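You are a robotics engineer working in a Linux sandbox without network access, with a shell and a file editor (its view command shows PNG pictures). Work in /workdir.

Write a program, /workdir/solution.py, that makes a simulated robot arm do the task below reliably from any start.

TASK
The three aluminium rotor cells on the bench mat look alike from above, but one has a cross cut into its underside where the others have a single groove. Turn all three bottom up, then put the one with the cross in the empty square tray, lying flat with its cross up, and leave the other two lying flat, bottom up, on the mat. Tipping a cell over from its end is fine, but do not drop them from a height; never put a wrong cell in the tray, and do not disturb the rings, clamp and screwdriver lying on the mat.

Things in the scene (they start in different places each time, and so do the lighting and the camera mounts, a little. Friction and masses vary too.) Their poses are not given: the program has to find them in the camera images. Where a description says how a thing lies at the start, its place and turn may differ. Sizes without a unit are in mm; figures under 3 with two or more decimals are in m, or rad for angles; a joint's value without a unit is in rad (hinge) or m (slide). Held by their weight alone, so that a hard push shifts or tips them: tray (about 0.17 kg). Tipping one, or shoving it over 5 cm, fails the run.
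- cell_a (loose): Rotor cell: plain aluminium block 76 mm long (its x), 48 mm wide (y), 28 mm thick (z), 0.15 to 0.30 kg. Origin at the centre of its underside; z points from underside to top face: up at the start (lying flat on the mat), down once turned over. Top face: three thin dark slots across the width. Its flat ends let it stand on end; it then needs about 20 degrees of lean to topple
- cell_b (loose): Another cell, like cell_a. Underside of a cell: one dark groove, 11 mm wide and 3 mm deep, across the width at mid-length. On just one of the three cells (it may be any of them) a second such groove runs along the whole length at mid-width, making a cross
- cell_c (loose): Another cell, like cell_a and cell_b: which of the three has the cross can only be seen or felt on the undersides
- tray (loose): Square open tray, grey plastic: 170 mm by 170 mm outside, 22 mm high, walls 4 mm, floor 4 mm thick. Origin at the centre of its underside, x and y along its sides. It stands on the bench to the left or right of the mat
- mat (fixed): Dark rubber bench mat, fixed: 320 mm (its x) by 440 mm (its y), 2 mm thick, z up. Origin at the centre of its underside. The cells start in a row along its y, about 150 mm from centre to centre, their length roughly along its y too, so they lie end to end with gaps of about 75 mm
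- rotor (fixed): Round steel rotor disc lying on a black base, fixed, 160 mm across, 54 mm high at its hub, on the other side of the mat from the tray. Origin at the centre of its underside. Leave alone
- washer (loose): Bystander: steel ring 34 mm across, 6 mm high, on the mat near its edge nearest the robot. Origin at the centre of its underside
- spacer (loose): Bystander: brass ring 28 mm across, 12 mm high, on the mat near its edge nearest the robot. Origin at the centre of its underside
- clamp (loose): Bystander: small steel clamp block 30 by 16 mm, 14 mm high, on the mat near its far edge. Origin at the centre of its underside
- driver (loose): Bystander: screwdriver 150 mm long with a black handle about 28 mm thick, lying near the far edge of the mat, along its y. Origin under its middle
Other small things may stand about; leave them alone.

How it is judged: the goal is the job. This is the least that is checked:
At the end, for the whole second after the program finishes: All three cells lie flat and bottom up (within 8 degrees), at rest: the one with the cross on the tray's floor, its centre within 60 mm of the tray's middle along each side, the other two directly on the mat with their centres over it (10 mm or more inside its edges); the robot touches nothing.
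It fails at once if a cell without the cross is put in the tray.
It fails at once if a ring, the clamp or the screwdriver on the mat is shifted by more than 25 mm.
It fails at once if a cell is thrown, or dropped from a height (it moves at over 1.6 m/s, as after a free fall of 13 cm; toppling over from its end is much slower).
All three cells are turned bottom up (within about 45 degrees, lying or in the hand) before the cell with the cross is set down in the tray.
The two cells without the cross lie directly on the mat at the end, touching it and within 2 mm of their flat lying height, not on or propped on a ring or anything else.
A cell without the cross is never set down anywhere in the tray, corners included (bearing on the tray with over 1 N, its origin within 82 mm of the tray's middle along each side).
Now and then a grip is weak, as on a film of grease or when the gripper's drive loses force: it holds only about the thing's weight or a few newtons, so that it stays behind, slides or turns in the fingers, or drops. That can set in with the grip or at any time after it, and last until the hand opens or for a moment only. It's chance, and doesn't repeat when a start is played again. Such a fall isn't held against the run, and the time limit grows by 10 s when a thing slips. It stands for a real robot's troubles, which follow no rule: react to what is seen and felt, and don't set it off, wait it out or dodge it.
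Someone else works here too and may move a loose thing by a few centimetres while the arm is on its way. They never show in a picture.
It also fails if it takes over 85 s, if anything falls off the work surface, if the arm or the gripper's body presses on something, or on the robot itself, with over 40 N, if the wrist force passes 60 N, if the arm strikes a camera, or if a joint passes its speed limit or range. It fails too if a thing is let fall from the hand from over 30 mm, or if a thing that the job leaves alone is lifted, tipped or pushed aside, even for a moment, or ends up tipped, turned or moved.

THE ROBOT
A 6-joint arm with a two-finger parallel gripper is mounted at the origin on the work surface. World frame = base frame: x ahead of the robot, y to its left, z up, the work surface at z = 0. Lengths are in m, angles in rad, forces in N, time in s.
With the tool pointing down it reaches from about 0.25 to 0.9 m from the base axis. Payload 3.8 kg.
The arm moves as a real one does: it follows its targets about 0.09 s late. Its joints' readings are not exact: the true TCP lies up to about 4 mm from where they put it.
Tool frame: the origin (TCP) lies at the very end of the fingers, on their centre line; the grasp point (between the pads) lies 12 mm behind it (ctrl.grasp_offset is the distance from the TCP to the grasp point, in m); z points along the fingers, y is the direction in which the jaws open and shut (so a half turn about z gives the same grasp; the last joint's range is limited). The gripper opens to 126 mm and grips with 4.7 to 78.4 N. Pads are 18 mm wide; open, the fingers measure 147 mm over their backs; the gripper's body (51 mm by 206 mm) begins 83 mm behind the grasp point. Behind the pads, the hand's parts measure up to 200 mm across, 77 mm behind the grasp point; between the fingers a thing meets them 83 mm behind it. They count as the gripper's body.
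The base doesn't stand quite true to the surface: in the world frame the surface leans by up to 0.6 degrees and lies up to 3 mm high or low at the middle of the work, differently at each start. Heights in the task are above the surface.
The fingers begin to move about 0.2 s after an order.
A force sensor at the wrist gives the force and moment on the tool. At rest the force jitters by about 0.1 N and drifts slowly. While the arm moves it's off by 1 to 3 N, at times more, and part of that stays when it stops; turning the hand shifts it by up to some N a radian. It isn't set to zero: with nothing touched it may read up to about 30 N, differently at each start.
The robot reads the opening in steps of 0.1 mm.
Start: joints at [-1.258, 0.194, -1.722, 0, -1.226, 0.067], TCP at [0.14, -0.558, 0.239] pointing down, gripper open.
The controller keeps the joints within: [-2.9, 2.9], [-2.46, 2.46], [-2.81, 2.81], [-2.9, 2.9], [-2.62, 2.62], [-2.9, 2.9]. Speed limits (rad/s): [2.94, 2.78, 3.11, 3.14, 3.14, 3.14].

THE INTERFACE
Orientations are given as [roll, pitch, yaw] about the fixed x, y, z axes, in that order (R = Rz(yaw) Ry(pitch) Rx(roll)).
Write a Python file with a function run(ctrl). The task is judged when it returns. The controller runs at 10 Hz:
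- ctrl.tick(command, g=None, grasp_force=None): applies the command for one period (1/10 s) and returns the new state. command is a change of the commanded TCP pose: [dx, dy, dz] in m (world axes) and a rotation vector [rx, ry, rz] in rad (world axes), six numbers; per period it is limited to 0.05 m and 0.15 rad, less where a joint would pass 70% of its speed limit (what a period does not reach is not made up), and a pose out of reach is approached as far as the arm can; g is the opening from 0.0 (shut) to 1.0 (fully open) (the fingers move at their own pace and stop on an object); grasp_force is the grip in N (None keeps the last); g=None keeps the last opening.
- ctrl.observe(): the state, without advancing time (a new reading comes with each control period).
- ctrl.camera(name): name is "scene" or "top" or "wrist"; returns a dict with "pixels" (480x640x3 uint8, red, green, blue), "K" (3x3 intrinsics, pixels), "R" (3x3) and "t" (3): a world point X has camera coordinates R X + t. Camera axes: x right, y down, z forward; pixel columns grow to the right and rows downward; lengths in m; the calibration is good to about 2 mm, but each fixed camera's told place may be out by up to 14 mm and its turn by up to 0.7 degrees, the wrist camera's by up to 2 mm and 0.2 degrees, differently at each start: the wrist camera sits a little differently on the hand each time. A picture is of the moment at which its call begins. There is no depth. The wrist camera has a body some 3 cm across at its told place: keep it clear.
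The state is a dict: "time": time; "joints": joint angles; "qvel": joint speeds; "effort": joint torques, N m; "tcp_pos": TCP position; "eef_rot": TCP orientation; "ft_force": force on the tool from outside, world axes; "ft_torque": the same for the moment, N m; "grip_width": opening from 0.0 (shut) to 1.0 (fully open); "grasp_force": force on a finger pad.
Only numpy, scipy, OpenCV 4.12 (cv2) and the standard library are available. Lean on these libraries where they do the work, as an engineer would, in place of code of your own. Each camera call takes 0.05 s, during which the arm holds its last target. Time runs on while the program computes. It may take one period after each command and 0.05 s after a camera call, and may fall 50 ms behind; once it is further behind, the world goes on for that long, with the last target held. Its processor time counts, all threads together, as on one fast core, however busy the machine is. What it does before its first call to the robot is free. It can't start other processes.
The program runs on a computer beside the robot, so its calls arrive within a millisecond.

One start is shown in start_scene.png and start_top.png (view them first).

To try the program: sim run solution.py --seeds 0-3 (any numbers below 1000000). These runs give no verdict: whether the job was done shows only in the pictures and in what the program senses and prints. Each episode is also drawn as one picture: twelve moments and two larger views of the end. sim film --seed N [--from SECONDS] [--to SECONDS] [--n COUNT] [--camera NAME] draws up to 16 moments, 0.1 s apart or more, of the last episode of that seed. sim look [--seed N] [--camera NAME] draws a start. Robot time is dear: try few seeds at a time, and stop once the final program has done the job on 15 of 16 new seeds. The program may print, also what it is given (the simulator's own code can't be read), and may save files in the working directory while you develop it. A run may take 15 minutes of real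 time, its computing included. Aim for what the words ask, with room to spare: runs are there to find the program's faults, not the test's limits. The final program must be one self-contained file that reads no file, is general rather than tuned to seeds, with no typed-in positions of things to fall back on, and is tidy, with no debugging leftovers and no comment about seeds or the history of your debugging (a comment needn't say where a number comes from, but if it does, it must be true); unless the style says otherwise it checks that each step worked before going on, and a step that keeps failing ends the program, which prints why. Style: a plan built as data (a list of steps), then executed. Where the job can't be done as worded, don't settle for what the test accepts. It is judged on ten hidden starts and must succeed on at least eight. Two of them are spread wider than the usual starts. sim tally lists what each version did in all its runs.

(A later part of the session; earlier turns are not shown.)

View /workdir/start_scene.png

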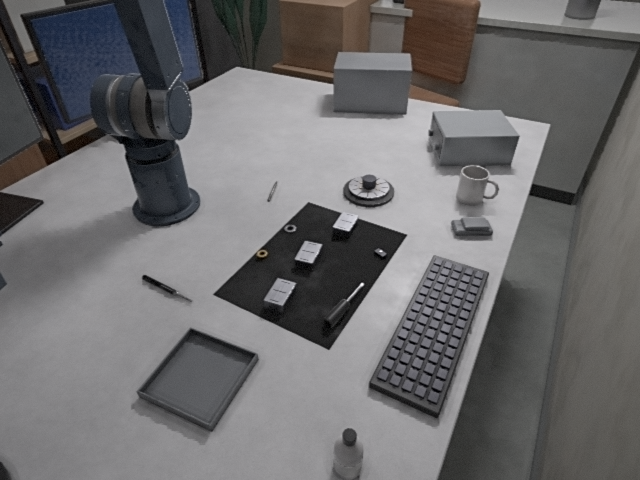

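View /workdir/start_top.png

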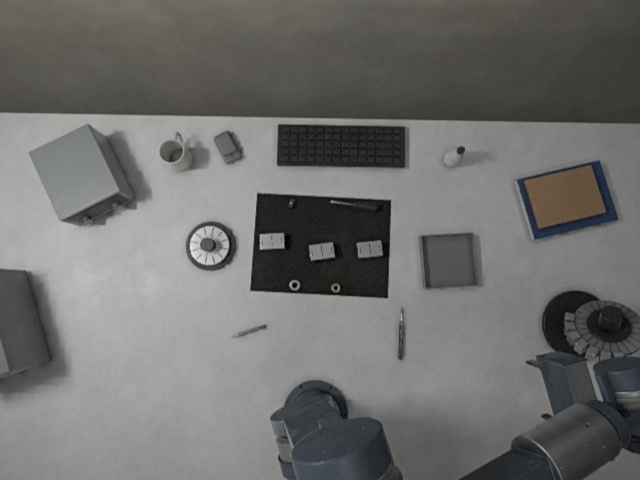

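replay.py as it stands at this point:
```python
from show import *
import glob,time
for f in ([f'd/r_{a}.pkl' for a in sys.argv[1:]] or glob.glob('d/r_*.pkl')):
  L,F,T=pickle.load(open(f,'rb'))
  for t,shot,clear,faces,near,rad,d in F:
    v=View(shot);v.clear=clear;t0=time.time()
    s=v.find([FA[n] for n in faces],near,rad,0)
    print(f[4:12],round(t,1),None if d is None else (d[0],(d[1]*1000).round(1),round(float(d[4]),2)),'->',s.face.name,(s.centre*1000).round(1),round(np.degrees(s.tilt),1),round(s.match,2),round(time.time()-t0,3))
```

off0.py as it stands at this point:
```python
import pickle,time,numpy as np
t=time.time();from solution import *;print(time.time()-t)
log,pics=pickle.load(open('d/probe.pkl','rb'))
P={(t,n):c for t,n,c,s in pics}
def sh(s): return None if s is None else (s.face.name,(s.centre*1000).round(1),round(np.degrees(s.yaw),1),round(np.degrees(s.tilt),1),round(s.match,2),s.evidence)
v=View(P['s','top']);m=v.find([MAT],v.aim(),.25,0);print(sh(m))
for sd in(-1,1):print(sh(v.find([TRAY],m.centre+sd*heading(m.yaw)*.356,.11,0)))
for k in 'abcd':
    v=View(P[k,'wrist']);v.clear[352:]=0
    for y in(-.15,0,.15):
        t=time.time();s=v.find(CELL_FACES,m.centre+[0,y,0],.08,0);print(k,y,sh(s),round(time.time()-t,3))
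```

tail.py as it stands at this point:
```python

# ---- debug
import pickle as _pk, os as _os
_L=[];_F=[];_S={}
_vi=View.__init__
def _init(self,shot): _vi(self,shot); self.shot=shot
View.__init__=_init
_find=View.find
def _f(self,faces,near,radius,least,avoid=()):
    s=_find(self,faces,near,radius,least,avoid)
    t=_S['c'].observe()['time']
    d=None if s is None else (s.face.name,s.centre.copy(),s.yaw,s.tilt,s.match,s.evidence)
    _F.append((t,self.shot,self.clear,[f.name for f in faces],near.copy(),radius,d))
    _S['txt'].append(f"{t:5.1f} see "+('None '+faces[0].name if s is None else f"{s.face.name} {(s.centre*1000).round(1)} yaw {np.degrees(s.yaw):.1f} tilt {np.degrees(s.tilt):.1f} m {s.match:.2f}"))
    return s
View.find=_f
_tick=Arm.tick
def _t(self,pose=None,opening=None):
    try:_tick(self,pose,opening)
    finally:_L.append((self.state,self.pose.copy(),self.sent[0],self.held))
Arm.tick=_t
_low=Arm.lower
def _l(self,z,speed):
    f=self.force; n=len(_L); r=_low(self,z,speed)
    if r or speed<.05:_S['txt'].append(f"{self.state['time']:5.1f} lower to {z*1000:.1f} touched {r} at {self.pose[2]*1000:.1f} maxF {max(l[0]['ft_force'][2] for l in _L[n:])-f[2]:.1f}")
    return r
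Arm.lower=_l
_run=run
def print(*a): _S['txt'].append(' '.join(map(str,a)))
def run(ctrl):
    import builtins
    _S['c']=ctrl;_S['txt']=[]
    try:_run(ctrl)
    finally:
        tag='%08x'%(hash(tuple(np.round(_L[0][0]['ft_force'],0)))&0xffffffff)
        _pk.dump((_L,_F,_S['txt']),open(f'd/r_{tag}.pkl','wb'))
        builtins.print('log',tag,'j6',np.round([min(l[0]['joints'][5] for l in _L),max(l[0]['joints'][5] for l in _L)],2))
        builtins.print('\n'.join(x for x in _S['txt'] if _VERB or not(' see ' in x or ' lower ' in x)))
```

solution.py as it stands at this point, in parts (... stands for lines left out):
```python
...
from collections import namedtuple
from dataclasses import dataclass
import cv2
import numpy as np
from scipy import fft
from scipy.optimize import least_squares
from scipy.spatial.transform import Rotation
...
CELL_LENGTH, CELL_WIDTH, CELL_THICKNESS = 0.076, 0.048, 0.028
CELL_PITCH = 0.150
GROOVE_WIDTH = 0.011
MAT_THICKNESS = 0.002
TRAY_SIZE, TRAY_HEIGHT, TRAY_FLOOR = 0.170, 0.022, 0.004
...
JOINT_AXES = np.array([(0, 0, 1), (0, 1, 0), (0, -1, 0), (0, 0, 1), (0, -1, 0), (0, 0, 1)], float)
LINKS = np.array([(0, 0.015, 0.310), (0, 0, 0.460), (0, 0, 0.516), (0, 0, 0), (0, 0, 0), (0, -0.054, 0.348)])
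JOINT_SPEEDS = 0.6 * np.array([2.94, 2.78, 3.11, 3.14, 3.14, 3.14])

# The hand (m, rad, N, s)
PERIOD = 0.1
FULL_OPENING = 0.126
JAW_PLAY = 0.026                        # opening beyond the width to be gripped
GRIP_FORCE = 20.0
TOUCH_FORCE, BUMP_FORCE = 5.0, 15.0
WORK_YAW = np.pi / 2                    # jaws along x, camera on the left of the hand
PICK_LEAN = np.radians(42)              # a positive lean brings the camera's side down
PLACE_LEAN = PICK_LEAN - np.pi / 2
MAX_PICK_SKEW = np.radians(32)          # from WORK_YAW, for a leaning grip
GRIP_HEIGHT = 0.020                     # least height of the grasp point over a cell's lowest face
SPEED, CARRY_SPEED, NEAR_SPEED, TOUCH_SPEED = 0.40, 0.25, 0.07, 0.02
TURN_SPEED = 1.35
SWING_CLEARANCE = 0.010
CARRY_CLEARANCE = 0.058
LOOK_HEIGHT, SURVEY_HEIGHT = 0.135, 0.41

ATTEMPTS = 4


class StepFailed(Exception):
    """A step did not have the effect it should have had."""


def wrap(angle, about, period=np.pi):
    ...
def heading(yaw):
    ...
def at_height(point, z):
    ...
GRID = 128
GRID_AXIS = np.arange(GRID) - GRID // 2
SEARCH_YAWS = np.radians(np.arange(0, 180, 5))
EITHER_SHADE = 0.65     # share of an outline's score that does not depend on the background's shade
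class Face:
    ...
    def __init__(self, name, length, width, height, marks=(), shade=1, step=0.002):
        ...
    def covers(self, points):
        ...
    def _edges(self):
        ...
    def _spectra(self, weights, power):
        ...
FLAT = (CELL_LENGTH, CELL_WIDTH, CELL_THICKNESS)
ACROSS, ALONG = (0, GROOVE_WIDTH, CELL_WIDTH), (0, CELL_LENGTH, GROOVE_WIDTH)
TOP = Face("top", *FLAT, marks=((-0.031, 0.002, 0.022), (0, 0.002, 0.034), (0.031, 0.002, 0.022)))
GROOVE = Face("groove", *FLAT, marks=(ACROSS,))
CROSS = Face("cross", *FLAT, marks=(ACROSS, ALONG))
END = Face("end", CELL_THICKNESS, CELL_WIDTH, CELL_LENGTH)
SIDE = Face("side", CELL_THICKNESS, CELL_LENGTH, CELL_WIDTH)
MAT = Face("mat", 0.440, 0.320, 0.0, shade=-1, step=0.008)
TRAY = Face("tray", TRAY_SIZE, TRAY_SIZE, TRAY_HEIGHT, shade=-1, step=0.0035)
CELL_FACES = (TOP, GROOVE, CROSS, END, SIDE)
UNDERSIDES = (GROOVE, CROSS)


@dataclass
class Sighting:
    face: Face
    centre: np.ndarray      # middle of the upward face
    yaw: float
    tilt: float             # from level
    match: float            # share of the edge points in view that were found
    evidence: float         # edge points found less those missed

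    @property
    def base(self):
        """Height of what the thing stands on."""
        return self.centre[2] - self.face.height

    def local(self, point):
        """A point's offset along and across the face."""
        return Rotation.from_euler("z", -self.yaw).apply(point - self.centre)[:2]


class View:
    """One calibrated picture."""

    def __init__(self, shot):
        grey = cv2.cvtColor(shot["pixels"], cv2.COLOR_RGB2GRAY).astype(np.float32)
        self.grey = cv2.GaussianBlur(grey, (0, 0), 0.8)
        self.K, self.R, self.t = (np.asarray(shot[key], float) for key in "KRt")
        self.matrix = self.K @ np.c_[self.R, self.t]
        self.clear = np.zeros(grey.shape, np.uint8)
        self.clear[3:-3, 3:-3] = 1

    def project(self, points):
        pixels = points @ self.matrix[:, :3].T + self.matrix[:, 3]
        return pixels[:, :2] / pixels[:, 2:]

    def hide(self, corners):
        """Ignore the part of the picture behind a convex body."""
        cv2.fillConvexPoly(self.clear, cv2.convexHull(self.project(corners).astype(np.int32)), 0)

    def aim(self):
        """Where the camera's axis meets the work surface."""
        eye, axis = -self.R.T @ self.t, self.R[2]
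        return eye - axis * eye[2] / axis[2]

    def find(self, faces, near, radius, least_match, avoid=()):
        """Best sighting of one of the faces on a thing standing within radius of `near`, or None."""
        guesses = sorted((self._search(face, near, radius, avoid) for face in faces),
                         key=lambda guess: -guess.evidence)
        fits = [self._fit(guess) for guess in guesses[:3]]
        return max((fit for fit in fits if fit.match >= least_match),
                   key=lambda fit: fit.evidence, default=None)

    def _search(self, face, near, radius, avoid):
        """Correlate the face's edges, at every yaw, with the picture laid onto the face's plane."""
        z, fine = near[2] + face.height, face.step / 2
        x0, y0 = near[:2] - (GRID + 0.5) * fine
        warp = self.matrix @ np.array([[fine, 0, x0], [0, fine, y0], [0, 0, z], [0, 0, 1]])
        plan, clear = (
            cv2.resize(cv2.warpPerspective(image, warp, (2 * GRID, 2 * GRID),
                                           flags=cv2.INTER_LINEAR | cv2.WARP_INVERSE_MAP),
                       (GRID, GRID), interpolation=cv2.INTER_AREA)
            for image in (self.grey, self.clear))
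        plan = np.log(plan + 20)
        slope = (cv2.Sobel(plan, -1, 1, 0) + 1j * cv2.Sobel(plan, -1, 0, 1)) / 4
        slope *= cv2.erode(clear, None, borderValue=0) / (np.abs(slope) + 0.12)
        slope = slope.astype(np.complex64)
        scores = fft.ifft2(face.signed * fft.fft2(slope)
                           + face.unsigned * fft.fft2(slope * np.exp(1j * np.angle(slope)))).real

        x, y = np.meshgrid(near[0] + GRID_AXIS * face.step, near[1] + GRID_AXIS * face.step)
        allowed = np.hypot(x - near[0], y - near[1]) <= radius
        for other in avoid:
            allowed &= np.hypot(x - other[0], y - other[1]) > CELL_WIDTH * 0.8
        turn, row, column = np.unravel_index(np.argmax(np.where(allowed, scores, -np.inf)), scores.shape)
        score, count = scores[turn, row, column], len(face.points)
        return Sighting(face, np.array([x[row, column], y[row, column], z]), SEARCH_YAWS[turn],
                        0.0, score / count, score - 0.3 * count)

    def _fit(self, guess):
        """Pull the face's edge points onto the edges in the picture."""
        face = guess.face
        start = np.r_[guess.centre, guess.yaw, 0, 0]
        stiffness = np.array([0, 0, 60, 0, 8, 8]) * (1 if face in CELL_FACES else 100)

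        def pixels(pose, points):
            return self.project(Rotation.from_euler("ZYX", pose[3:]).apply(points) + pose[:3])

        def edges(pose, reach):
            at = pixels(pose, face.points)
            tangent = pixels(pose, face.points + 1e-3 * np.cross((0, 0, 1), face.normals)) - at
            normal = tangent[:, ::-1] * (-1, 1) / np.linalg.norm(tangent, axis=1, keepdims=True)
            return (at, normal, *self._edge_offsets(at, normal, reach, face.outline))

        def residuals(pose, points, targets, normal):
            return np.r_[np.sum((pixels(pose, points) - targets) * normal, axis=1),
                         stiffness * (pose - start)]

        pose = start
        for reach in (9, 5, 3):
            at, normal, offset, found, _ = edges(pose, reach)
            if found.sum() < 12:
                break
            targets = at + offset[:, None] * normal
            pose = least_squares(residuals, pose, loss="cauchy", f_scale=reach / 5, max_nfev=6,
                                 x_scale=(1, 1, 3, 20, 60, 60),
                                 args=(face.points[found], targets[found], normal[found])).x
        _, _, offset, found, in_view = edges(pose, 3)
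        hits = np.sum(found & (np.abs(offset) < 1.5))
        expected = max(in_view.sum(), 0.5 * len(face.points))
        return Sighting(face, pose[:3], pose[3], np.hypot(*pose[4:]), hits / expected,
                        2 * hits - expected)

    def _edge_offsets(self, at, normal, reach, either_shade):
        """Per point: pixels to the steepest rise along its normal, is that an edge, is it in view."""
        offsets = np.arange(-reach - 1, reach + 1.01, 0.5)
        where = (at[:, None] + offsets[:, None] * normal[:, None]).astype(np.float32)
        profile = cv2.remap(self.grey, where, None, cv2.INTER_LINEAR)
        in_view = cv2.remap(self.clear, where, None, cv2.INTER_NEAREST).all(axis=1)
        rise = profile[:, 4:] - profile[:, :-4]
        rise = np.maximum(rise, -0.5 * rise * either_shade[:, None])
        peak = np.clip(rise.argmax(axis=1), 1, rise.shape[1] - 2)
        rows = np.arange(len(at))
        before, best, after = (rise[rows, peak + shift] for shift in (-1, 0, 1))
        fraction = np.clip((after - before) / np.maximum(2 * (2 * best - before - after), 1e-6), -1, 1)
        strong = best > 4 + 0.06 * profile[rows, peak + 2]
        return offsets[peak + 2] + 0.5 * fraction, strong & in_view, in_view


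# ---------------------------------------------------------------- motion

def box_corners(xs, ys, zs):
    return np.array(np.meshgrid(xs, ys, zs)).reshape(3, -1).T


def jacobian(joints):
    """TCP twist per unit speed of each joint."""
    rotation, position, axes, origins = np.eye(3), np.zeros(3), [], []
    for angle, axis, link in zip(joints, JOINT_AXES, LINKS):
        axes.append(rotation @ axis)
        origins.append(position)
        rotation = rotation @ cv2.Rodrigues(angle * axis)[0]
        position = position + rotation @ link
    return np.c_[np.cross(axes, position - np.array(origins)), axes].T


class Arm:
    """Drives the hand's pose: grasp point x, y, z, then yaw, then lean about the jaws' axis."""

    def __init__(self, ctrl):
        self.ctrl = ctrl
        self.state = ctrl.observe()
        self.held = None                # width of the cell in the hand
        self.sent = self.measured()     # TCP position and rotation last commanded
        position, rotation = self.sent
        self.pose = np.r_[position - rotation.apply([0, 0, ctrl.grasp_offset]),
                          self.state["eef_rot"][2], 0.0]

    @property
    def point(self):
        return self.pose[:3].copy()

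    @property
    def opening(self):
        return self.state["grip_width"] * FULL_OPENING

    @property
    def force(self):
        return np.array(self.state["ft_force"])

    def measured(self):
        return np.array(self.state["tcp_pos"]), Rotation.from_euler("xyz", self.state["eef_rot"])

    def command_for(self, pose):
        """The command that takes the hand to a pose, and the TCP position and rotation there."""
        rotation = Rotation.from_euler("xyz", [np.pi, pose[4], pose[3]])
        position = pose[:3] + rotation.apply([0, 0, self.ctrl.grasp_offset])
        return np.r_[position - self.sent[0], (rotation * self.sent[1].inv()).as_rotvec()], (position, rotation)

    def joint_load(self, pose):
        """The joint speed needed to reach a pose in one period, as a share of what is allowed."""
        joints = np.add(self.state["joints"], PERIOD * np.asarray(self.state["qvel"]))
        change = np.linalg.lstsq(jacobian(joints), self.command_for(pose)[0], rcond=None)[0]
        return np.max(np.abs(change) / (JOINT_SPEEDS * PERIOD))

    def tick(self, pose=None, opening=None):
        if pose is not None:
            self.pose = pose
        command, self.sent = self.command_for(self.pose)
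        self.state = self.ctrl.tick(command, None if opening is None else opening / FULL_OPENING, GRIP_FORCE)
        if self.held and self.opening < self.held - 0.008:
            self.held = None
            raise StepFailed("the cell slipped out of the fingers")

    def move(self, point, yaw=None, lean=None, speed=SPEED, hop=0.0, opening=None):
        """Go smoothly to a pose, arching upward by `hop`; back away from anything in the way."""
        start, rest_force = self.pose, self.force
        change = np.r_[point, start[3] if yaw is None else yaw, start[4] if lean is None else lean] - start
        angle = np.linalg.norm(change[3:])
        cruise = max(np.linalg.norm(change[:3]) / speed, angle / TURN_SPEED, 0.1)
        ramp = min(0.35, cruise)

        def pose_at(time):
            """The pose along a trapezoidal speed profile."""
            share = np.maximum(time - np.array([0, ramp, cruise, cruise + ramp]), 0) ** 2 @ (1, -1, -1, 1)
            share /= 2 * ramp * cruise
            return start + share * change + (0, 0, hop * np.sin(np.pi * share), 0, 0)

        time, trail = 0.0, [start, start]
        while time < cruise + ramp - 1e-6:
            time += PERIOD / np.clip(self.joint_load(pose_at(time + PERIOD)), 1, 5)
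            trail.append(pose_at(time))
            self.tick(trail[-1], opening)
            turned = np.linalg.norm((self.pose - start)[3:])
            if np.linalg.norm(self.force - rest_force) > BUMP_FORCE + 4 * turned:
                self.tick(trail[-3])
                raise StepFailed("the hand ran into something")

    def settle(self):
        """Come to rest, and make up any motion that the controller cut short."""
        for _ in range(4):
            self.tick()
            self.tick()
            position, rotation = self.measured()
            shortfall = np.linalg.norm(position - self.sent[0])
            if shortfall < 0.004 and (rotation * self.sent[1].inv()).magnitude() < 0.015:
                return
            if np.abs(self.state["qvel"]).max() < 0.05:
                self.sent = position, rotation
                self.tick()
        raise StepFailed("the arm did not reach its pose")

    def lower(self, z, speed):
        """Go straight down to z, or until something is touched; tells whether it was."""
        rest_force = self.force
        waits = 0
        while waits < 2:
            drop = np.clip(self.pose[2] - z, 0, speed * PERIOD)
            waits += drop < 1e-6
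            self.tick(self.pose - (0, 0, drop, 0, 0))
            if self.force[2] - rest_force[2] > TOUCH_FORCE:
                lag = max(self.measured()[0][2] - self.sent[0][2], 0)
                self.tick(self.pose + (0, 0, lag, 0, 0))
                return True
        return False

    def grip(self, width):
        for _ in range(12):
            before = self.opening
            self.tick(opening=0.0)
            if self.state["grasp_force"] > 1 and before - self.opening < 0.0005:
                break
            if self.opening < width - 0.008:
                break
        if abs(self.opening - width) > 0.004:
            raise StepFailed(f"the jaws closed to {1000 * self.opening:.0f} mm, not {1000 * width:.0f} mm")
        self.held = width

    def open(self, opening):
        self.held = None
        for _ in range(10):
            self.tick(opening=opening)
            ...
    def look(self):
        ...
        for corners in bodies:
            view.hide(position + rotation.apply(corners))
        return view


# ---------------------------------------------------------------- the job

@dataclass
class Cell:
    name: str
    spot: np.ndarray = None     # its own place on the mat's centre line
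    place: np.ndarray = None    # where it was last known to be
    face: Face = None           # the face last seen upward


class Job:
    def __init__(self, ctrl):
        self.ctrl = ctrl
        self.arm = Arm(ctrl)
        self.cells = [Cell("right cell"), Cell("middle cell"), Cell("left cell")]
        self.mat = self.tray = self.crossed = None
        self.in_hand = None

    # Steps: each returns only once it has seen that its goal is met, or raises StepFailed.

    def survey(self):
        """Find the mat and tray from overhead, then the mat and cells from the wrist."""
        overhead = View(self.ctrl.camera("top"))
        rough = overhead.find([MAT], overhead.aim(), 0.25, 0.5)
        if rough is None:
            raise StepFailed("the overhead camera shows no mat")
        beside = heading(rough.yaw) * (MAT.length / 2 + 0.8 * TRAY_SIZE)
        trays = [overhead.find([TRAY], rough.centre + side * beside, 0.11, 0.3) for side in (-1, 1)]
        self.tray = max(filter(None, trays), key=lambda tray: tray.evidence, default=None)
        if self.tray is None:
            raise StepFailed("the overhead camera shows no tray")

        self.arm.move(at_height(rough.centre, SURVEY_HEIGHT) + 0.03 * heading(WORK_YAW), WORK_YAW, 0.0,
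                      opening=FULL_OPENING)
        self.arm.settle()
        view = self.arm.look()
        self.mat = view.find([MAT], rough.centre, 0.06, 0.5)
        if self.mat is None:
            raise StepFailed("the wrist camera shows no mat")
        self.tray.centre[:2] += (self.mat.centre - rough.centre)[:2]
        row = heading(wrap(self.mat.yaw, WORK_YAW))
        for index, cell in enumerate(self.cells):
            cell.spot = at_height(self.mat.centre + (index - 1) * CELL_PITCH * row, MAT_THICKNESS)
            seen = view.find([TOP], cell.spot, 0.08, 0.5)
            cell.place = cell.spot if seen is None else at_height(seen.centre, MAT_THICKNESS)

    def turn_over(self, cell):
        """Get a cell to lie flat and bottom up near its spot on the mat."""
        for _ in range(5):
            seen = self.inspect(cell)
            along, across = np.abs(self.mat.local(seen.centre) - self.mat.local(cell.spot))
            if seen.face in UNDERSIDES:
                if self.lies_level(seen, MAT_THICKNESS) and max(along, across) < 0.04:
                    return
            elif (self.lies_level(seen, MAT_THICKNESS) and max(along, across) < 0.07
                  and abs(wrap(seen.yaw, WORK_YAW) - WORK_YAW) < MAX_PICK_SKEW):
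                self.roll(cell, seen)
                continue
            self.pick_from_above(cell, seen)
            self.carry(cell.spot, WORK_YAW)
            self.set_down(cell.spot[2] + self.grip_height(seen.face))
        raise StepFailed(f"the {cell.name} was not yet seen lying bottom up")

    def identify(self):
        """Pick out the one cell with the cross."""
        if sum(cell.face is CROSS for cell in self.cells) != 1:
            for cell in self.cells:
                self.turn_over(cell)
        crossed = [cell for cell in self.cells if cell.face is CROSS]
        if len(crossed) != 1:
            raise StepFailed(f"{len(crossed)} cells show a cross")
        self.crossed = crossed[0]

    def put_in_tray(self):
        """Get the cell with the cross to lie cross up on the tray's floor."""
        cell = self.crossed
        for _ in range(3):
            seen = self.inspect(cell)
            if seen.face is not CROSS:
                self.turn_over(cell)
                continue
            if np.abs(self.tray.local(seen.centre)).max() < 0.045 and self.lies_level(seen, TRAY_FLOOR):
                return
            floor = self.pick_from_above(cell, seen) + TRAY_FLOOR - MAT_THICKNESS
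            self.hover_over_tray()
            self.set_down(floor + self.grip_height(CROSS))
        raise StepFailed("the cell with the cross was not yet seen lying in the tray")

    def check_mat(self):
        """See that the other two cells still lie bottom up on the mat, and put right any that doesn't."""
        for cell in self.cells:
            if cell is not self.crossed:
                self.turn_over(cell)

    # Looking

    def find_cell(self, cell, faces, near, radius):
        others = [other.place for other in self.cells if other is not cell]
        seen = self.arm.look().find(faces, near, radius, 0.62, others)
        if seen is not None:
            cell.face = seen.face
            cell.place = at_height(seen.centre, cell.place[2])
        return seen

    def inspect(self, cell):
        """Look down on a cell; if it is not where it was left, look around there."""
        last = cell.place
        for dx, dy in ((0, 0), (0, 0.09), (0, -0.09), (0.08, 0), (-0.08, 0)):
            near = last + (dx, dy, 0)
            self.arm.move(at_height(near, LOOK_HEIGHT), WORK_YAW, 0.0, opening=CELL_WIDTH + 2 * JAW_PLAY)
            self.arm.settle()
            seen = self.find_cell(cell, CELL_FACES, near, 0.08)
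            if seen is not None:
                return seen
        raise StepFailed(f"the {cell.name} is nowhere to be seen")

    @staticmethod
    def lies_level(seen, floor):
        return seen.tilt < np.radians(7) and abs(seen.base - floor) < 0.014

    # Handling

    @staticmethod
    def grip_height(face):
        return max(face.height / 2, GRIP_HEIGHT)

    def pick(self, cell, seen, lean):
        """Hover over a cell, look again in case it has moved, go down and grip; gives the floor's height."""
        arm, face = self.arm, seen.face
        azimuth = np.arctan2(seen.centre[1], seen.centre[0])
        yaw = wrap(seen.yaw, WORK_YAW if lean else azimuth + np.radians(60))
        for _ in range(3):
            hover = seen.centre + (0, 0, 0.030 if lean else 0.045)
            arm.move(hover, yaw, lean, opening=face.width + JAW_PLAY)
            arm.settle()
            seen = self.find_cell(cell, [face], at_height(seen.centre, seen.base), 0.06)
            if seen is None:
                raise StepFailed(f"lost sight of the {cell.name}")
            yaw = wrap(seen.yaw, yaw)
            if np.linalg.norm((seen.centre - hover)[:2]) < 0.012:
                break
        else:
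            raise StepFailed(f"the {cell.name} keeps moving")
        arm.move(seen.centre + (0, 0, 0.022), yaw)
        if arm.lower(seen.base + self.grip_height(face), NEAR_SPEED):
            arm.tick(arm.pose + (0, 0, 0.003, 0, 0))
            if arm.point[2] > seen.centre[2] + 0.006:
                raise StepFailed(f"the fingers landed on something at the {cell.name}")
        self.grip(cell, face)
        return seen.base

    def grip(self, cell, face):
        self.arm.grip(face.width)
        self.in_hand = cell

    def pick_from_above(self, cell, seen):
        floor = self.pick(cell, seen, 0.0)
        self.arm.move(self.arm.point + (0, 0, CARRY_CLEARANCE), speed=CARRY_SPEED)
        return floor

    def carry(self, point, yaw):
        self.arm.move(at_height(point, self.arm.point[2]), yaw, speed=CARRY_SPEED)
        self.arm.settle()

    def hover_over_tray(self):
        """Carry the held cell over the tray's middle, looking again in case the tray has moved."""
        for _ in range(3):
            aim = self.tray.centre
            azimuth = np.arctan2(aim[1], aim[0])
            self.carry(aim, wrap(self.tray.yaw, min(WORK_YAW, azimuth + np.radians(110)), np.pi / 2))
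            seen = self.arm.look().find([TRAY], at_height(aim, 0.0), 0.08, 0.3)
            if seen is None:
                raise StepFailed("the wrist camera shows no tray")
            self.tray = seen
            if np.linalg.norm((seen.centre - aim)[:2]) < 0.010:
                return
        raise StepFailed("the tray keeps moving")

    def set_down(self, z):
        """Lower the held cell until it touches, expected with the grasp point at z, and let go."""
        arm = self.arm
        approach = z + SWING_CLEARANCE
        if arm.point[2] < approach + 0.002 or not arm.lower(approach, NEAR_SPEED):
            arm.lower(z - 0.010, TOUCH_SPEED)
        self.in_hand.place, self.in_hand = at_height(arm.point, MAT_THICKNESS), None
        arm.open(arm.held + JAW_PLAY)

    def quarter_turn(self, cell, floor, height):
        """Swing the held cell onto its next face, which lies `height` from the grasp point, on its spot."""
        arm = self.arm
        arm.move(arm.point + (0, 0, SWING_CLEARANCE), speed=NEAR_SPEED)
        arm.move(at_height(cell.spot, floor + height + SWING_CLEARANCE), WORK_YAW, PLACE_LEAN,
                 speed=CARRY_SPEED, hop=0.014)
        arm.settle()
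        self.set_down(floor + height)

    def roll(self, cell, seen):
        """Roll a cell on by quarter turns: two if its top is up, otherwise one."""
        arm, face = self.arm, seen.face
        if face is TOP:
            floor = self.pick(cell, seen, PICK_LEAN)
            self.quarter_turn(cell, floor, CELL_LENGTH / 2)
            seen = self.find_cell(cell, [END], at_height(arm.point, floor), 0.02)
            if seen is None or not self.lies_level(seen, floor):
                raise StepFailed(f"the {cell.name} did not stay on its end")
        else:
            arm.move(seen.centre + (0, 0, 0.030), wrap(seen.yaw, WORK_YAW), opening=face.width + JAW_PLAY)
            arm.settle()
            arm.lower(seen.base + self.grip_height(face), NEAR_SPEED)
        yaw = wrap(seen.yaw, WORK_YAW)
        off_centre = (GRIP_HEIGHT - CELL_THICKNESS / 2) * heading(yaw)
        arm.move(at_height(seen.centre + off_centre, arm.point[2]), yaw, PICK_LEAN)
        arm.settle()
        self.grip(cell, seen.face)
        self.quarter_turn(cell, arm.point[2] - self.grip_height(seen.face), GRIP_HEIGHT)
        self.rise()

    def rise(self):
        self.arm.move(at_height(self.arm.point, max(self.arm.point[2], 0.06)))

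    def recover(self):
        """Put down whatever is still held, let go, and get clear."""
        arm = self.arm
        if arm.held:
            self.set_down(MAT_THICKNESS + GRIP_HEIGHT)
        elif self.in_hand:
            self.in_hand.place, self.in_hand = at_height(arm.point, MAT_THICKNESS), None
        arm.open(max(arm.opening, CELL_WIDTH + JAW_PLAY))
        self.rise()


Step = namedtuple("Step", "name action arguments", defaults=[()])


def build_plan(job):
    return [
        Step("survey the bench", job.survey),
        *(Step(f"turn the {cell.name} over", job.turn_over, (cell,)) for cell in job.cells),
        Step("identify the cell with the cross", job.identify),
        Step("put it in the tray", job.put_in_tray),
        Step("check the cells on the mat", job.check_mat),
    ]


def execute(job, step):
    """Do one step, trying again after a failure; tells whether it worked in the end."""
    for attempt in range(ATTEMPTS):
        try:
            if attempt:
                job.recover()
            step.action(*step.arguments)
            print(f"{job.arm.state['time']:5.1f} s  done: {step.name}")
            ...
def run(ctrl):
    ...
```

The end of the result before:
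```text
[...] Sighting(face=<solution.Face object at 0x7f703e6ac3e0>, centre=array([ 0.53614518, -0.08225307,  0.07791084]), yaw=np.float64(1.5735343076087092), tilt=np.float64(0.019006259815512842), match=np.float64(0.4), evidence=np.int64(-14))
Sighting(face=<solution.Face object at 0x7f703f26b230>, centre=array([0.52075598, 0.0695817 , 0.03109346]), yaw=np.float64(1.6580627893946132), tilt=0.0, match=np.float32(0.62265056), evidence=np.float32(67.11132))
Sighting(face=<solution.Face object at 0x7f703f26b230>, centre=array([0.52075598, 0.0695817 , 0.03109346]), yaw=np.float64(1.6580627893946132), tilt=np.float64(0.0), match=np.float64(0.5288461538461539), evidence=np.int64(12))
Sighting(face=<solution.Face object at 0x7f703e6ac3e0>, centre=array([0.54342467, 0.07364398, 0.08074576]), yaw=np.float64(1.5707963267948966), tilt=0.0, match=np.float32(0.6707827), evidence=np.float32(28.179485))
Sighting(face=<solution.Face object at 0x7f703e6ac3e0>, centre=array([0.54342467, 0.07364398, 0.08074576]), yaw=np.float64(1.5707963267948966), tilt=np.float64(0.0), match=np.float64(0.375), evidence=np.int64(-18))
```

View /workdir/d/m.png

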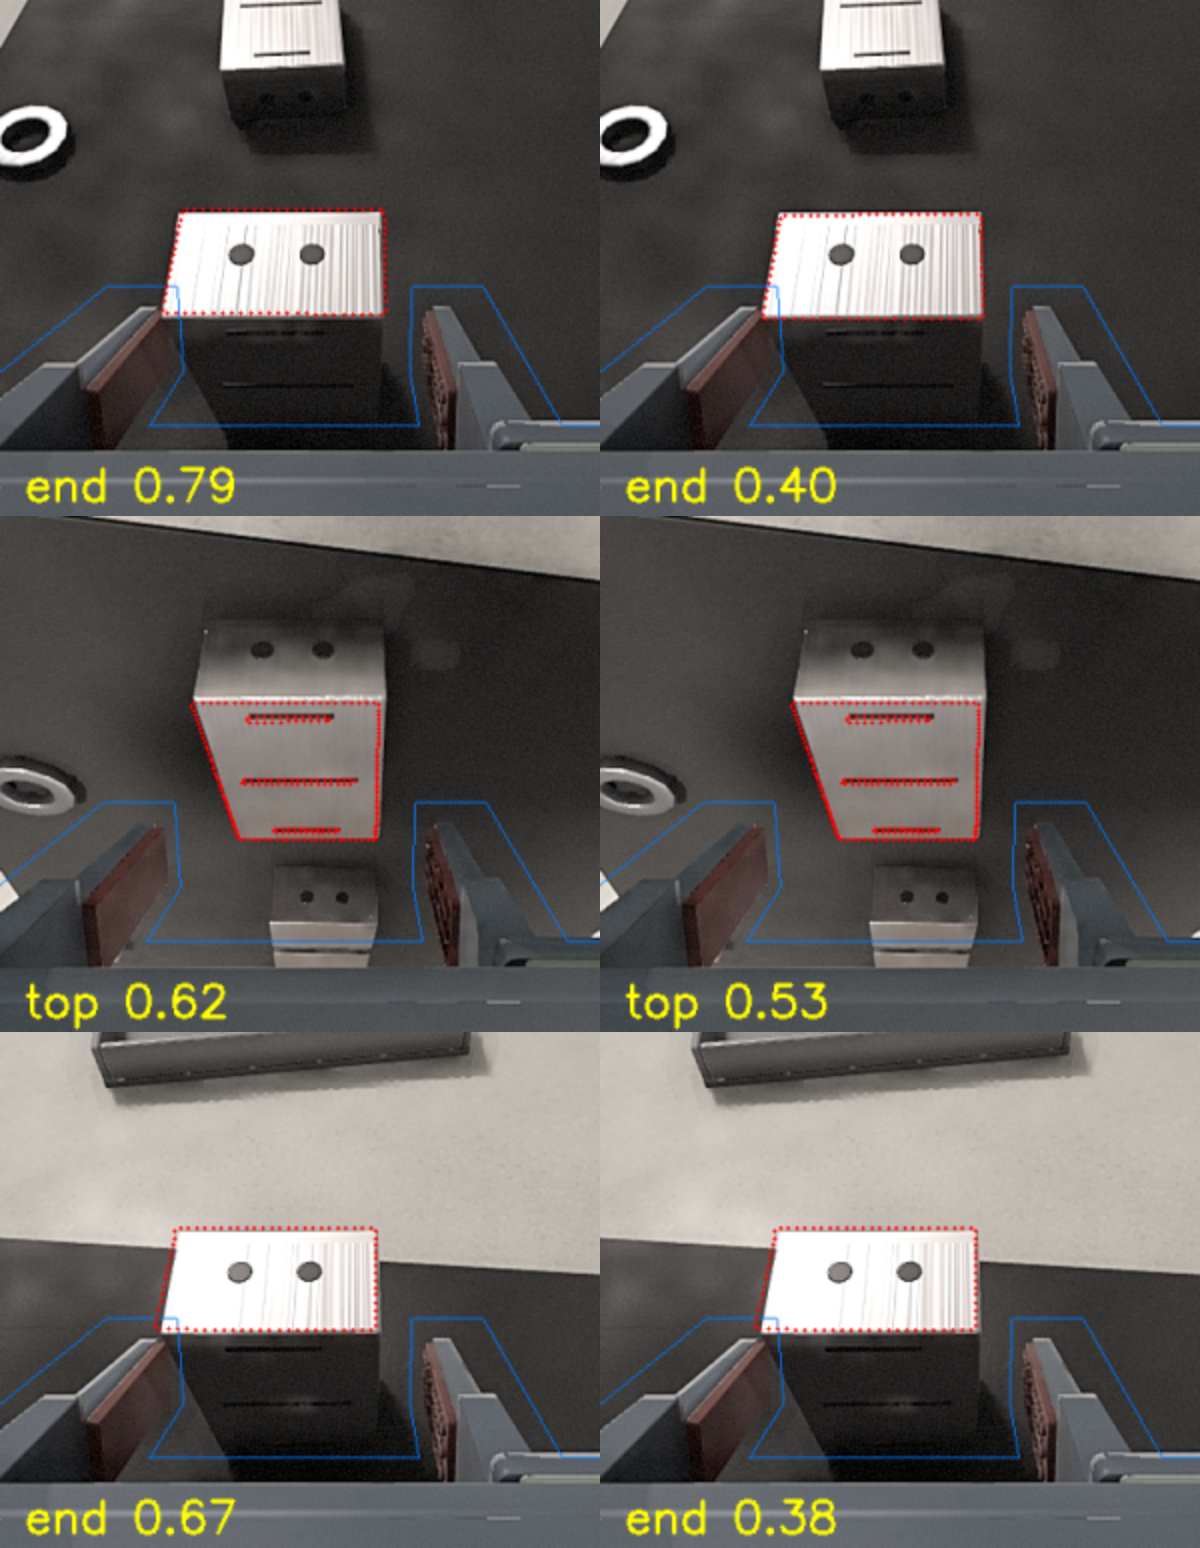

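```bash
cd /workdir; python3 - <<'E'
s=open('solution.py').read()
def rep(a,b):
    global s
    assert s.count(a)==1,a
    s=s.replace(a,b)
def between(a,b,new):
    global s
    i=s.index(a);j=s.index(b,i);s=s[:i]+new+s[j:]
between('JAW_PLAY = ','ATTEMPTS = ','''JAW_PLAY, TIGHT_JAW_PLAY = 0.026, 0.015     # opening beyond the width to be gripped
GRIP_FORCE = 13.0                           # light, so that a cell slides rather than jams
TOUCH_FORCE, BUMP_FORCE = 6.0, 15.0
WORK_YAW = np.pi / 2                        # jaws along x, camera on the left of the hand
PICK_LEAN = np.radians(42)                  # a positive lean brings the camera's side down
PLACE_LEAN = PICK_LEAN - np.pi / 2
MAX_PICK_SKEW = np.radians(40)              # from WORK_YAW, for a leaning grip
GRIP_DEPTH = 0.008                          # grasp point below the upper face of a lying cell
SPEED, CARRY_SPEED, NEAR_SPEED, TOUCH_SPEED = 0.40, 0.25, 0.07, 0.014
TURN_SPEED, ACCELERATION = 1.35, 1.0
TOUCH_RANGE = 0.009                         # a set-down is felt for this far either side of its height
CARRY_CLEARANCE = 0.055
LOOK_HEIGHT, SURVEY_HEIGHT = 0.135, 0.41

''')
rep("def find(self, faces, near, radius, least_match, avoid=()):","def find(self, faces, near, radius, least_match):")
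rep("self._search(face, near, radius, avoid) for","self._search(face, near, radius) for")
rep("def _search(self, face, near, radius, avoid):","def _search(self, face, near, radius):")
rep('''        for other in avoid:
            allowed &= np.hypot(x - other[0], y - other[1]) > CELL_WIDTH * 0.8
''','')
between('        def residuals(','        expected = max(','''        def residuals(change, pose, points, targets, normal):
            return np.r_[np.sum((pixels(pose + change, points) - targets) * normal, axis=1),
                         stiffness * (pose + change - start)]

        step_pixels = max(face.step * self.K[0, 0] / (self.R @ guess.centre + self.t)[2], 3)
        pose = start
        for reach in step_pixels * np.array([2.5, 1.3, 0.8]):
            at, normal, offset, found, _ = edges(pose, reach)
            if found.sum() < 12:
                break
            targets = at + offset[:, None] * normal
            pose = pose + least_squares(
                residuals, np.zeros(6), loss="soft_l1", f_scale=0.5, max_nfev=10, ftol=1e-2,
                x_scale=(0.003, 0.003, 0.006, 0.06, 0.15, 0.15),
                args=(pose, face.points[found], targets[found], normal[found])).x
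        _, _, offset, found, in_view = edges(pose, step_pixels)
        hits = np.sum(found & (np.abs(offset) < 0.5 * step_pixels))
''')
rep('''        return Rotation.from_euler("z", -self.yaw).apply(point - self.centre)[:2]
''','''        return Rotation.from_euler("z", -self.yaw).apply(point - self.centre)[:2]

    def outline(self):
        return self.centre + Rotation.from_euler("z", self.yaw).apply(self.face.points)
''')
rep('''        cruise = max(np.linalg.norm(change[:3]) / speed, angle / TURN_SPEED, 0.1)
''','''        distance = np.linalg.norm(change[:3])
        cruise = max(distance / speed, angle / TURN_SPEED, np.sqrt(distance / ACCELERATION), 0.05)
''')
between('    def settle(','    def open(','''    def settle(self):
        """Come to rest, and make up any motion that the controller cut short."""
        for _ in range(4):
            self.tick()
            self.tick()
            position, rotation = self.measured()
            if (np.linalg.norm(position - self.sent[0]) < 0.010
                    and (rotation * self.sent[1].inv()).magnitude() < 0.03):
                return
            if np.abs(self.state["qvel"]).max() < 0.02:
                self.sent = position, rotation
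                self.move(self.point)
        raise StepFailed("the arm did not reach its pose")

    def lower(self, z, speed):
        """Go straight down to z, or until something is touched; tells whether it was."""
        rest_force = self.force[2]
        for _ in range(int(max(self.pose[2] - z, 0) / (speed * PERIOD)) + 8):
            drop = np.clip(self.pose[2] - z, 0, speed * PERIOD)
            self.tick(self.pose - (0, 0, drop, 0, 0))
            if self.force[2] - rest_force > TOUCH_FORCE:
                self.tick(self.pose + (0, 0, max(self.reached[2] - self.pose[2], 0), 0, 0))
                if self.force[2] - rest_force > TOUCH_FORCE / 2:
                    return True
            elif drop < 1e-6:
                break
        return False

    def grip(self, width):
        for _ in range(10):
            before = self.opening
            self.tick(opening=0.0)
            if self.opening < width + 0.004 and before - self.opening < 0.0005:
                break
        if abs(self.opening - width) > 0.004:
            raise StepFailed(f"the jaws closed to {1000 * self.opening:.0f} mm, not {1000 * width:.0f} mm")
        self.held = width

''')
rep('''        position, rotation = self.sent
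        self.pose = np.r_[position - rotation.apply([0, 0, ctrl.grasp_offset]),
                          self.state["eef_rot"][2], 0.0]
''','''        self.pose = np.r_[self.reached, self.state["eef_rot"][2], 0.0]
''')
rep('''        return self.pose[:3].copy()
''','''        """The grasp point as commanded."""
        return self.pose[:3].copy()

    @property
    def reached(self):
        """The grasp point as measured."""
        position, rotation = self.measured()
        return position - rotation.apply([0, 0, self.ctrl.grasp_offset])
''')
between('@dataclass\nclass Cell','Step = namedtuple','''@dataclass
class Cell:
    name: str
    spot: np.ndarray = None     # its own place on the mat's centre line
    place: np.ndarray = None    # where it was last seen or let go
    seen: Sighting = None

    def shows(self, face):
        return self.seen is not None and self.seen.face is face


def lies_level(seen, floor):
    return seen.tilt < np.radians(7) and abs(seen.base - floor) < 0.013


class Job:
    def __init__(self, ctrl):
        self.ctrl = ctrl
        self.arm = Arm(ctrl)
        self.cells = [Cell("right cell"), Cell("middle cell"), Cell("left cell")]
        self.mat = self.tray = self.crossed = self.in_hand = None

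    # Steps: each returns only once it has seen that its goal is met, or raises StepFailed.

    def survey(self):
        """Find the mat and tray from overhead, then the mat and cells from the wrist."""
        overhead = View(self.ctrl.camera("top"))
        rough = overhead.find([MAT], overhead.aim(), 0.25, 0.5)
        if rough is None:
            raise StepFailed("the overhead camera shows no mat")
        beside = heading(rough.yaw) * (MAT.length / 2 + 0.9 * TRAY_SIZE)
        trays = [overhead.find([TRAY], rough.centre + side * beside, 0.13, 0.35) for side in (-1, 1)]
        self.tray = max(filter(None, trays), key=lambda tray: tray.evidence, default=None)
        if self.tray is None:
            raise StepFailed("the overhead camera shows no tray")

        self.arm.move(at_height(rough.centre, SURVEY_HEIGHT) + 0.02 * heading(WORK_YAW), WORK_YAW, 0.0,
                      opening=FULL_OPENING)
        self.arm.settle()
        view = self.arm.look()
        self.mat = view.find([MAT], rough.centre, 0.06, 0.5)
        if self.mat is None:
            raise StepFailed("the wrist camera shows no mat")
        self.tray.centre[:2] += (self.mat.centre - rough.centre)[:2]
        row = heading(wrap(self.mat.yaw, WORK_YAW))
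        for index, cell in enumerate(self.cells):
            cell.place = cell.spot = at_height(self.mat.centre + (index - 1) * CELL_PITCH * row, MAT_THICKNESS)
            seen = view.find([TOP], cell.spot, 0.08, 0.5)
            if seen is not None:
                self.note(cell, seen)

    def turn_over(self, cell):
        """Get a cell to lie flat and bottom up near its spot on the mat."""
        for _ in range(5):
            seen = self.inspect(cell)
            off_spot = np.abs(self.mat.local(seen.centre) - self.mat.local(cell.spot)).max()
            level = lies_level(seen, MAT_THICKNESS)
            square = abs(wrap(seen.yaw, WORK_YAW) - WORK_YAW) < MAX_PICK_SKEW
            if seen.face in UNDERSIDES and level and off_spot < 0.04:
                return
            if seen.face not in UNDERSIDES and level and square and off_spot < 0.08:
                self.roll(cell)
            else:
                above_floor = self.lift(cell)
                self.carry(cell.spot, WORK_YAW)
                self.set_down(cell.spot[2] + above_floor)
        raise StepFailed(f"the {cell.name} was not yet seen lying bottom up")

    def identify(self):
        """Pick out the one cell with the cross, looking at all three again if that is in doubt."""
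        if sum(cell.shows(CROSS) for cell in self.cells) != 1:
            for cell in self.cells:
                self.turn_over(cell)
        crossed = [cell for cell in self.cells if cell.shows(CROSS)]
        if len(crossed) != 1:
            raise StepFailed(f"{len(crossed)} cells show a cross")
        self.crossed = crossed[0]

    def put_in_tray(self):
        """Get the cell with the cross to lie cross up on the tray's floor."""
        cell = self.crossed
        for _ in range(4):
            seen = self.inspect(cell)
            if seen.face is not CROSS:
                self.turn_over(cell)
                continue
            if np.abs(self.tray.local(seen.centre)).max() < TRAY_SIZE / 2:
                self.find_tray()
                if np.abs(self.tray.local(seen.centre)).max() < 0.045 and lies_level(seen, TRAY_FLOOR):
                    return
            above_floor = self.lift(cell)
            self.hover_over_tray()
            self.set_down(TRAY_FLOOR + above_floor + 0.004)
        raise StepFailed("the cell with the cross was not yet seen lying in the tray")

    def check_mat(self):
        """See that the other two cells still lie bottom up on the mat, and put right any that doesn't."""
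        others = [cell for cell in self.cells if cell is not self.crossed]
        for cell in sorted(others, key=lambda cell: np.linalg.norm(cell.place - self.arm.point)):
            self.turn_over(cell)

    # Looking

    @staticmethod
    def note(cell, seen):
        cell.seen, cell.place = seen, at_height(seen.centre, MAT_THICKNESS)

    def inspect(self, cell):
        """Look down on a cell; if it is not where it was left, look around there."""
        for dx, dy in ((0, 0), (0, 0.09), (0, -0.09), (0.08, 0), (-0.08, 0)):
            near = cell.place + (dx, dy, 0)
            self.arm.move(at_height(near, LOOK_HEIGHT), WORK_YAW, 0.0)
            self.arm.settle()
            view = self.arm.look()
            for _ in self.cells:
                seen = view.find(CELL_FACES, near, 0.08, 0.6)
                if seen is None or (not seen.face.marks and seen.match < 0.75):
                    break
                if not any(other.shows(seen.face) and np.linalg.norm(other.seen.centre - seen.centre) < 0.03
                           for other in self.cells if other is not cell):
                    self.note(cell, seen)
                    return seen
                view.hide(seen.outline())
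        raise StepFailed(f"the {cell.name} is nowhere to be seen")

    def find_tray(self):
        seen = self.arm.look().find([TRAY], at_height(self.tray.centre, 0.0), 0.08, 0.35)
        if seen is None:
            raise StepFailed("the wrist camera shows no tray")
        self.tray = seen

    # Handling

    def straddle(self, cell, yaw, lean, depth):
        """Hover over a cell, look again in case it has moved, and lower the open jaws around it."""
        arm, seen = self.arm, cell.seen
        face = seen.face
        for _ in range(3):
            hover = seen.centre + (0, 0, 0.030 if lean else 0.045)
            arm.move(hover, wrap(seen.yaw, yaw), lean, opening=face.width + JAW_PLAY)
            arm.settle()
            seen = arm.look().find([face], at_height(seen.centre, seen.base), 0.06, 0.6)
            if seen is None:
                raise StepFailed(f"lost sight of the {cell.name}")
            self.note(cell, seen)
            if np.linalg.norm((seen.centre - hover)[:2]) < 0.012:
                break
        else:
            raise StepFailed(f"the {cell.name} keeps moving")

        along, across = np.abs(self.mat.local(seen.centre))
        in_the_open = along < MAT.length / 2 and across < 0.055 and lies_level(seen, MAT_THICKNESS)
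        arm.move(seen.centre + (0, 0, 0.022), wrap(seen.yaw, arm.pose[3]),
                 opening=face.width + (JAW_PLAY if in_the_open else TIGHT_JAW_PLAY))
        if not in_the_open:
            arm.settle()
        if arm.lower(seen.centre[2] - depth, NEAR_SPEED if in_the_open else TOUCH_SPEED):
            arm.move(arm.point + (0, 0, 0.002))
            if arm.point[2] > seen.centre[2] + 0.006:
                raise StepFailed(f"the fingers landed on something at the {cell.name}")

    def grip(self, cell):
        self.arm.grip(cell.seen.face.width)
        self.in_hand = cell

    def lift(self, cell):
        """Pick a cell straight up; gives the height of the grasp point over its lowest face."""
        azimuth = np.arctan2(cell.place[1], cell.place[0])
        depth = GRIP_DEPTH if cell.seen.tilt < np.radians(7) else GRIP_DEPTH / 3
        self.straddle(cell, azimuth + np.radians(60), 0.0, depth)
        self.grip(cell)
        above_floor = self.arm.reached[2] - cell.seen.base
        self.arm.move(at_height(self.arm.point, max(cell.seen.base + 0.02, CARRY_CLEARANCE) + above_floor),
                      speed=CARRY_SPEED)
        return above_floor

    def carry(self, point, yaw):
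        self.arm.move(at_height(point, self.arm.point[2]), yaw, speed=CARRY_SPEED)
        self.arm.settle()

    def hover_over_tray(self):
        """Carry the held cell over the tray's middle, looking again in case the tray has moved."""
        for _ in range(3):
            aim = self.tray.centre
            azimuth = np.arctan2(aim[1], aim[0])
            self.carry(aim, wrap(self.tray.yaw, min(WORK_YAW, azimuth + np.radians(110)), np.pi / 2))
            self.find_tray()
            if np.linalg.norm((self.tray.centre - aim)[:2]) < 0.010:
                return
        raise StepFailed("the tray keeps moving")

    def set_down(self, z):
        """Lower the held cell until it touches, expected with the grasp point at z, and let go."""
        arm = self.arm
        if arm.point[2] < z + 1.5 * TOUCH_RANGE or not arm.lower(z + TOUCH_RANGE, NEAR_SPEED):
            arm.lower(z - 1.5 * TOUCH_RANGE, TOUCH_SPEED)
        self.release(arm.held + JAW_PLAY)

    def release(self, opening):
        if self.in_hand:
            self.in_hand.place, self.in_hand = at_height(self.arm.reached, MAT_THICKNESS), None
        self.arm.open(opening)

    def quarter_turn(self, cell):
        """Grip the straddled cell, swing it onto the face that is away from the camera, on its spot."""
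        arm, seen = self.arm, cell.seen
        self.grip(cell)
        z = seen.base + seen.face.length / 2 + (arm.reached - seen.centre) @ heading(arm.pose[3])
        arm.move(arm.point + (0, 0, TOUCH_RANGE))
        arm.move(at_height(cell.spot, z + TOUCH_RANGE), WORK_YAW, PLACE_LEAN, speed=CARRY_SPEED, hop=0.016)
        arm.settle()
        self.set_down(z)

    def roll(self, cell):
        """Roll a cell on by quarter turns: two if its top is up, otherwise one."""
        arm = self.arm
        if cell.shows(TOP):
            self.straddle(cell, WORK_YAW, PICK_LEAN, GRIP_DEPTH)
            floor = cell.seen.base
            self.quarter_turn(cell)
            seen = arm.look().find([END], at_height(arm.point, floor), 0.025, 0.6)
            if seen is None or not lies_level(seen, floor):
                raise StepFailed(f"the {cell.name} did not stay on its end")
            self.note(cell, seen)
        else:
            self.straddle(cell, WORK_YAW, 0.0, cell.seen.face.height / 2)
        seen = cell.seen
        yaw = wrap(seen.yaw, WORK_YAW)
        grasp = seen.centre + (CELL_THICKNESS / 2 - GRIP_DEPTH) * heading(yaw) - (0, 0, seen.face.height / 2)
        arm.move(grasp, yaw, PICK_LEAN)
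        arm.settle()
        self.quarter_turn(cell)

    def recover(self):
        """Put a cell that is still held back on its spot, let go, and get clear."""
        arm = self.arm
        if arm.held:
            self.carry(self.in_hand.spot, arm.pose[3])
            self.set_down(MAT_THICKNESS + CELL_THICKNESS - GRIP_DEPTH)
        else:
            self.release(min(max(arm.opening, CELL_WIDTH) + TIGHT_JAW_PLAY, FULL_OPENING))
        arm.move(at_height(arm.point, max(arm.point[2], LOOK_HEIGHT)))


''')
open('solution.py','w').write(s)
t=open('tail.py').read().replace(',least,avoid=())',',least)').replace(',least,avoid)',',least)');open('tail.py','w').write(t)
E
python3 replay.py 951ae652 1eb30135; python3 off0.py
```

```text
951ae652 0.1 ('mat', array([547.2, -85.1,   0. ]), 1.0) -> mat [547.1 -85.    0. ] 0.0 1.0 0.035
951ae652 0.1 None -> tray [ 534.8 -443.5   22. ] 0.0 0.18 0.016
951ae652 0.1 ('tray', array([532. , 327.1,  22. ]), 0.75) -> tray [532.9 320.6  22.1] 0.0 0.48 0.016
951ae652 2.8 ('mat', array([534.7, -86. ,   2.3]), 1.0) -> mat [534.7 -85.8   1.8] 0.0 1.0 0.018
951ae652 2.8 ('top', array([ 501.6, -238.2,   26.4]), 1.0) -> top [ 501.7 -237.8   27.3] 0.8 1.0 0.016
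951ae652 2.8 ('top', array([537.8, -88.9,  33.9]), 1.0) -> top [537.8 -88.6  35.7] 1.4 1.0 0.017
951ae652 2.8 ('top', array([519.1,  74. ,  33.6]), 1.0) -> top [519.1  74.   33.9] 1.0 1.0 0.017
951ae652 4.2 ('top', array([ 502.5, -236.1,   26. ]), 1.0) -> top [ 502.5 -236.1   26.1] 1.7 1.0 0.069
951ae652 5.6 ('top', array([ 502.6, -237.6,   29.6]), 0.88) -> top [ 502.6 -237.4   29.7] 0.6 0.99 0.018
951ae652 10.6 ('end', array([ 522.7, -229.2,   73.7]), 0.83) -> end [ 522.8 -229.4   73.9] 2.1 0.92 0.016
951ae652 18.0 ('cross', array([ 523.7, -238.8,   31.2]), 1.0) -> cross [ 523.7 -238.8   31.2] 0.6 1.0 0.068
951ae652 19.1 ('top', array([538.8, -89.4,  29.8]), 1.0) -> top [538.8 -89.5  29.7] 0.6 1.0 0.074
951ae652 20.2 ('top', array([539.6, -90.2,  31.6]), 0.93) -> top [539.6 -90.   31.6] 0.4 1.0 0.018
951ae652 24.9 None -> end [535.8 -81.3  77.6] 0.5 1.0 0.019
951ae652 26.4 ('end', array([535.3, -83.2,  77.9]), 1.0) -> end [535.2 -83.2  77.8] 0.4 1.0 0.073
951ae652 35.1 ('groove', array([531.5, -82.5,  32. ]), 1.0) -> groove [531.5 -82.5  31.9] 0.1 1.0 0.07
951ae652 36.5 ('top', array([520.8,  73.6,  31.1]), 1.0) -> top [520.8  73.6  31.1] 0.8 1.0 0.061
951ae652 38.0 None -> top [521.8  73.4  32.7] 0.2 1.0 0.02
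951ae652 40.3 ('top', array([520.8,  73.6,  31.1]), 1.0) -> top [520.8  73.6  31.1] 0.6 1.0 0.062
951ae652 41.8 ('top', array([521.8,  73.4,  32.7]), 0.95) -> top [521.8  73.4  32.7] 0.3 1.0 0.017
951ae652 46.7 None -> end [543.4  75.1  77.3] 0.4 1.0 0.016
951ae652 48.6 ('end', array([543.4,  72. ,  77.8]), 1.0) -> end [543.4  72.   77.8] 0.6 1.0 0.071
951ae652 56.8 ('groove', array([543.5,  63.8,  32.8]), 1.0) -> groove [543.5  63.8  32.7] 0.3 1.0 0.067
951ae652 58.3 ('cross', array([ 523.7, -238.9,   30.7]), 1.0) -> cross [ 523.7 -238.9   30.7] 1.0 1.0 0.072
951ae652 59.1 ('cross', array([ 523.9, -239. ,   30.4]), 1.0) -> cross [ 523.9 -239.    30.3] 0.6 1.0 0.017
951ae652 64.0 ('tray', array([521.6, 321.5,  23.8]), 0.94) -> tray [517.6 321.2  15.3] 0.0 0.96 0.02
951ae652 66.7 ('cross', array([520. , 325.9,  35.2]), 1.0) -> cross [520.  326.   35.2] 0.7 1.0 0.064
951ae652 68.4 ('groove', array([531.5, -82.5,  32. ]), 1.0) -> groove [531.5 -82.5  32. ] 0.1 1.0 0.064
951ae652 69.4 ('groove', array([543.5,  63.8,  32.9]), 1.0) -> groove [543.5  63.8  32.9] 0.3 1.0 0.068
1eb30135 0.1 ('mat', array([547.2, -85.1,   0. ]), 1.0) -> mat [547.1 -85.    0. ] 0.0 1.0 0.034
1eb30135 0.1 None -> tray [ 534.8 -443.5   22. ] 0.0 0.18 0.023
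1eb30135 0.1 ('tray', array([532. , 327.1,  22. ]), 0.75) -> tray [532.9 320.6  22.1] 0.0 0.48 0.023
1eb30135 2.9 ('mat', array([534.7, -85.9,   2.3]), 1.0) -> mat [534.7 -85.9   1.9] 0.0 1.0 0.031
1eb30135 2.9 ('top', array([ 501.6, -238.2,   26.5]), 1.0) -> top [ 501.7 -237.9   27.2] 0.7 1.0 0.029
1eb30135 2.9 ('top', array([537.8, -89.6,  30.2]), 1.0) -> top [537.8 -89.5  30.6] 2.0 1.0 0.027
1eb30135 2.9 ('top', array([519.1,  74. ,  33.6]), 1.0) -> top [519.1  74.   34.2] 1.2 1.0 0.027
1eb30135 4.5 ('top', array([ 502.5, -236.2,   25.9]), 1.0) -> top [ 502.5 -236.2   26. ] 1.7 1.0 0.102
1eb30135 6.3 None -> top [ 502.6 -237.4   29.8] 0.4 0.95 0.031
1eb30135 8.2 ('top', array([ 502.5, -236.2,   26. ]), 1.0) -> top [ 502.5 -236.2   26.1] 1.6 1.0 0.106
1eb30135 10.1 None -> top [ 502.7 -237.4   29.7] 0.5 0.97 0.028
1eb30135 12.1 ('top', array([ 502.5, -236.2,   26.1]), 1.0) -> top [ 502.5 -236.2   26.1] 1.5 1.0 0.1
1eb30135 13.9 None -> top [ 502.7 -237.2   29.8] 0.4 1.0 0.026
1eb30135 15.9 ('top', array([ 502.5, -236.2,   26.1]), 1.0) -> top [ 502.5 -236.2   26.1] 1.5 1.0 0.063
1eb30135 17.8 None -> top [ 502.6 -237.4   29.8] 0.4 0.96 0.018
1.2172260284423828
('mat', array([547.2, -85.1,   0. ]), np.float64(85.0), np.float64(0.0), np.float64(1.0), np.int64(190))
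('tray', array([ 538.8, -445. ,   22. ]), np.float64(13.2), np.float64(0.0), np.float64(0.15), np.int64(-136))
('tray', array([532.9, 320.8,  22. ]), np.float64(7.1), np.float64(0.0), np.float64(0.49), np.int64(-4))
a -0.15 ('end', array([ 537.4, -159.7,   76. ]), np.float64(0.6), np.float64(0.0), np.float64(0.37), np.float64(-10.0)) 0.068
a 0 ('top', array([539. , -88.4,  31.5]), np.float64(88.6), np.float64(2.1), np.float64(1.0), np.int64(208)) 0.07
a 0.15 ('top', array([520.1,  75.5,  31.7]), np.float64(94.6), np.float64(0.8), np.float64(1.0), np.int64(208)) 0.072
b -0.15 ('end', array([ 531.2, -313.1,   76. ]), np.float64(0.0), np.float64(0.0), np.float64(0.0), np.float64(-38.0)) 0.048
b 0 ('end', array([532.2, -93.1,  76. ]), np.float64(89.2), np.float64(1.0), np.float64(0.58), np.float64(6.0)) 0.073
b 0.15 ('top', array([521.2,  76.8,  32.5]), np.float64(94.9), np.float64(1.4), np.float64(0.83), np.int64(136)) 0.072
c -0.15 ('top', array([ 503.5, -238.6,   28.8]), np.float64(74.1), np.float64(1.2), np.float64(0.93), np.int64(178)) 0.07
c 0 ('top', array([539.2, -89.4,  31.3]), np.float64(88.4), np.float64(0.5), np.float64(1.0), np.int64(208)) 0.069
c 0.15 ('end', array([528. ,  -6.7,  76. ]), np.float64(88.0), np.float64(0.0), np.float64(0.14), np.int64(-35)) 0.052
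d -0.15 ('end', array([ 543.2, -157.1,   76. ]), np.float64(5.0), np.float64(0.0), np.float64(0.0), np.float64(-38.0)) 0.08
d 0 ('top', array([539.2, -88.6,  30.8]), np.float64(88.6), np.float64(1.8), np.float64(1.0), np.int64(208)) 0.104
d 0.15 ('top', array([520.3,  75.5,  31.7]), np.float64(94.8), np.float64(1.3), np.float64(1.0), np.int64(116)) 0.077
```

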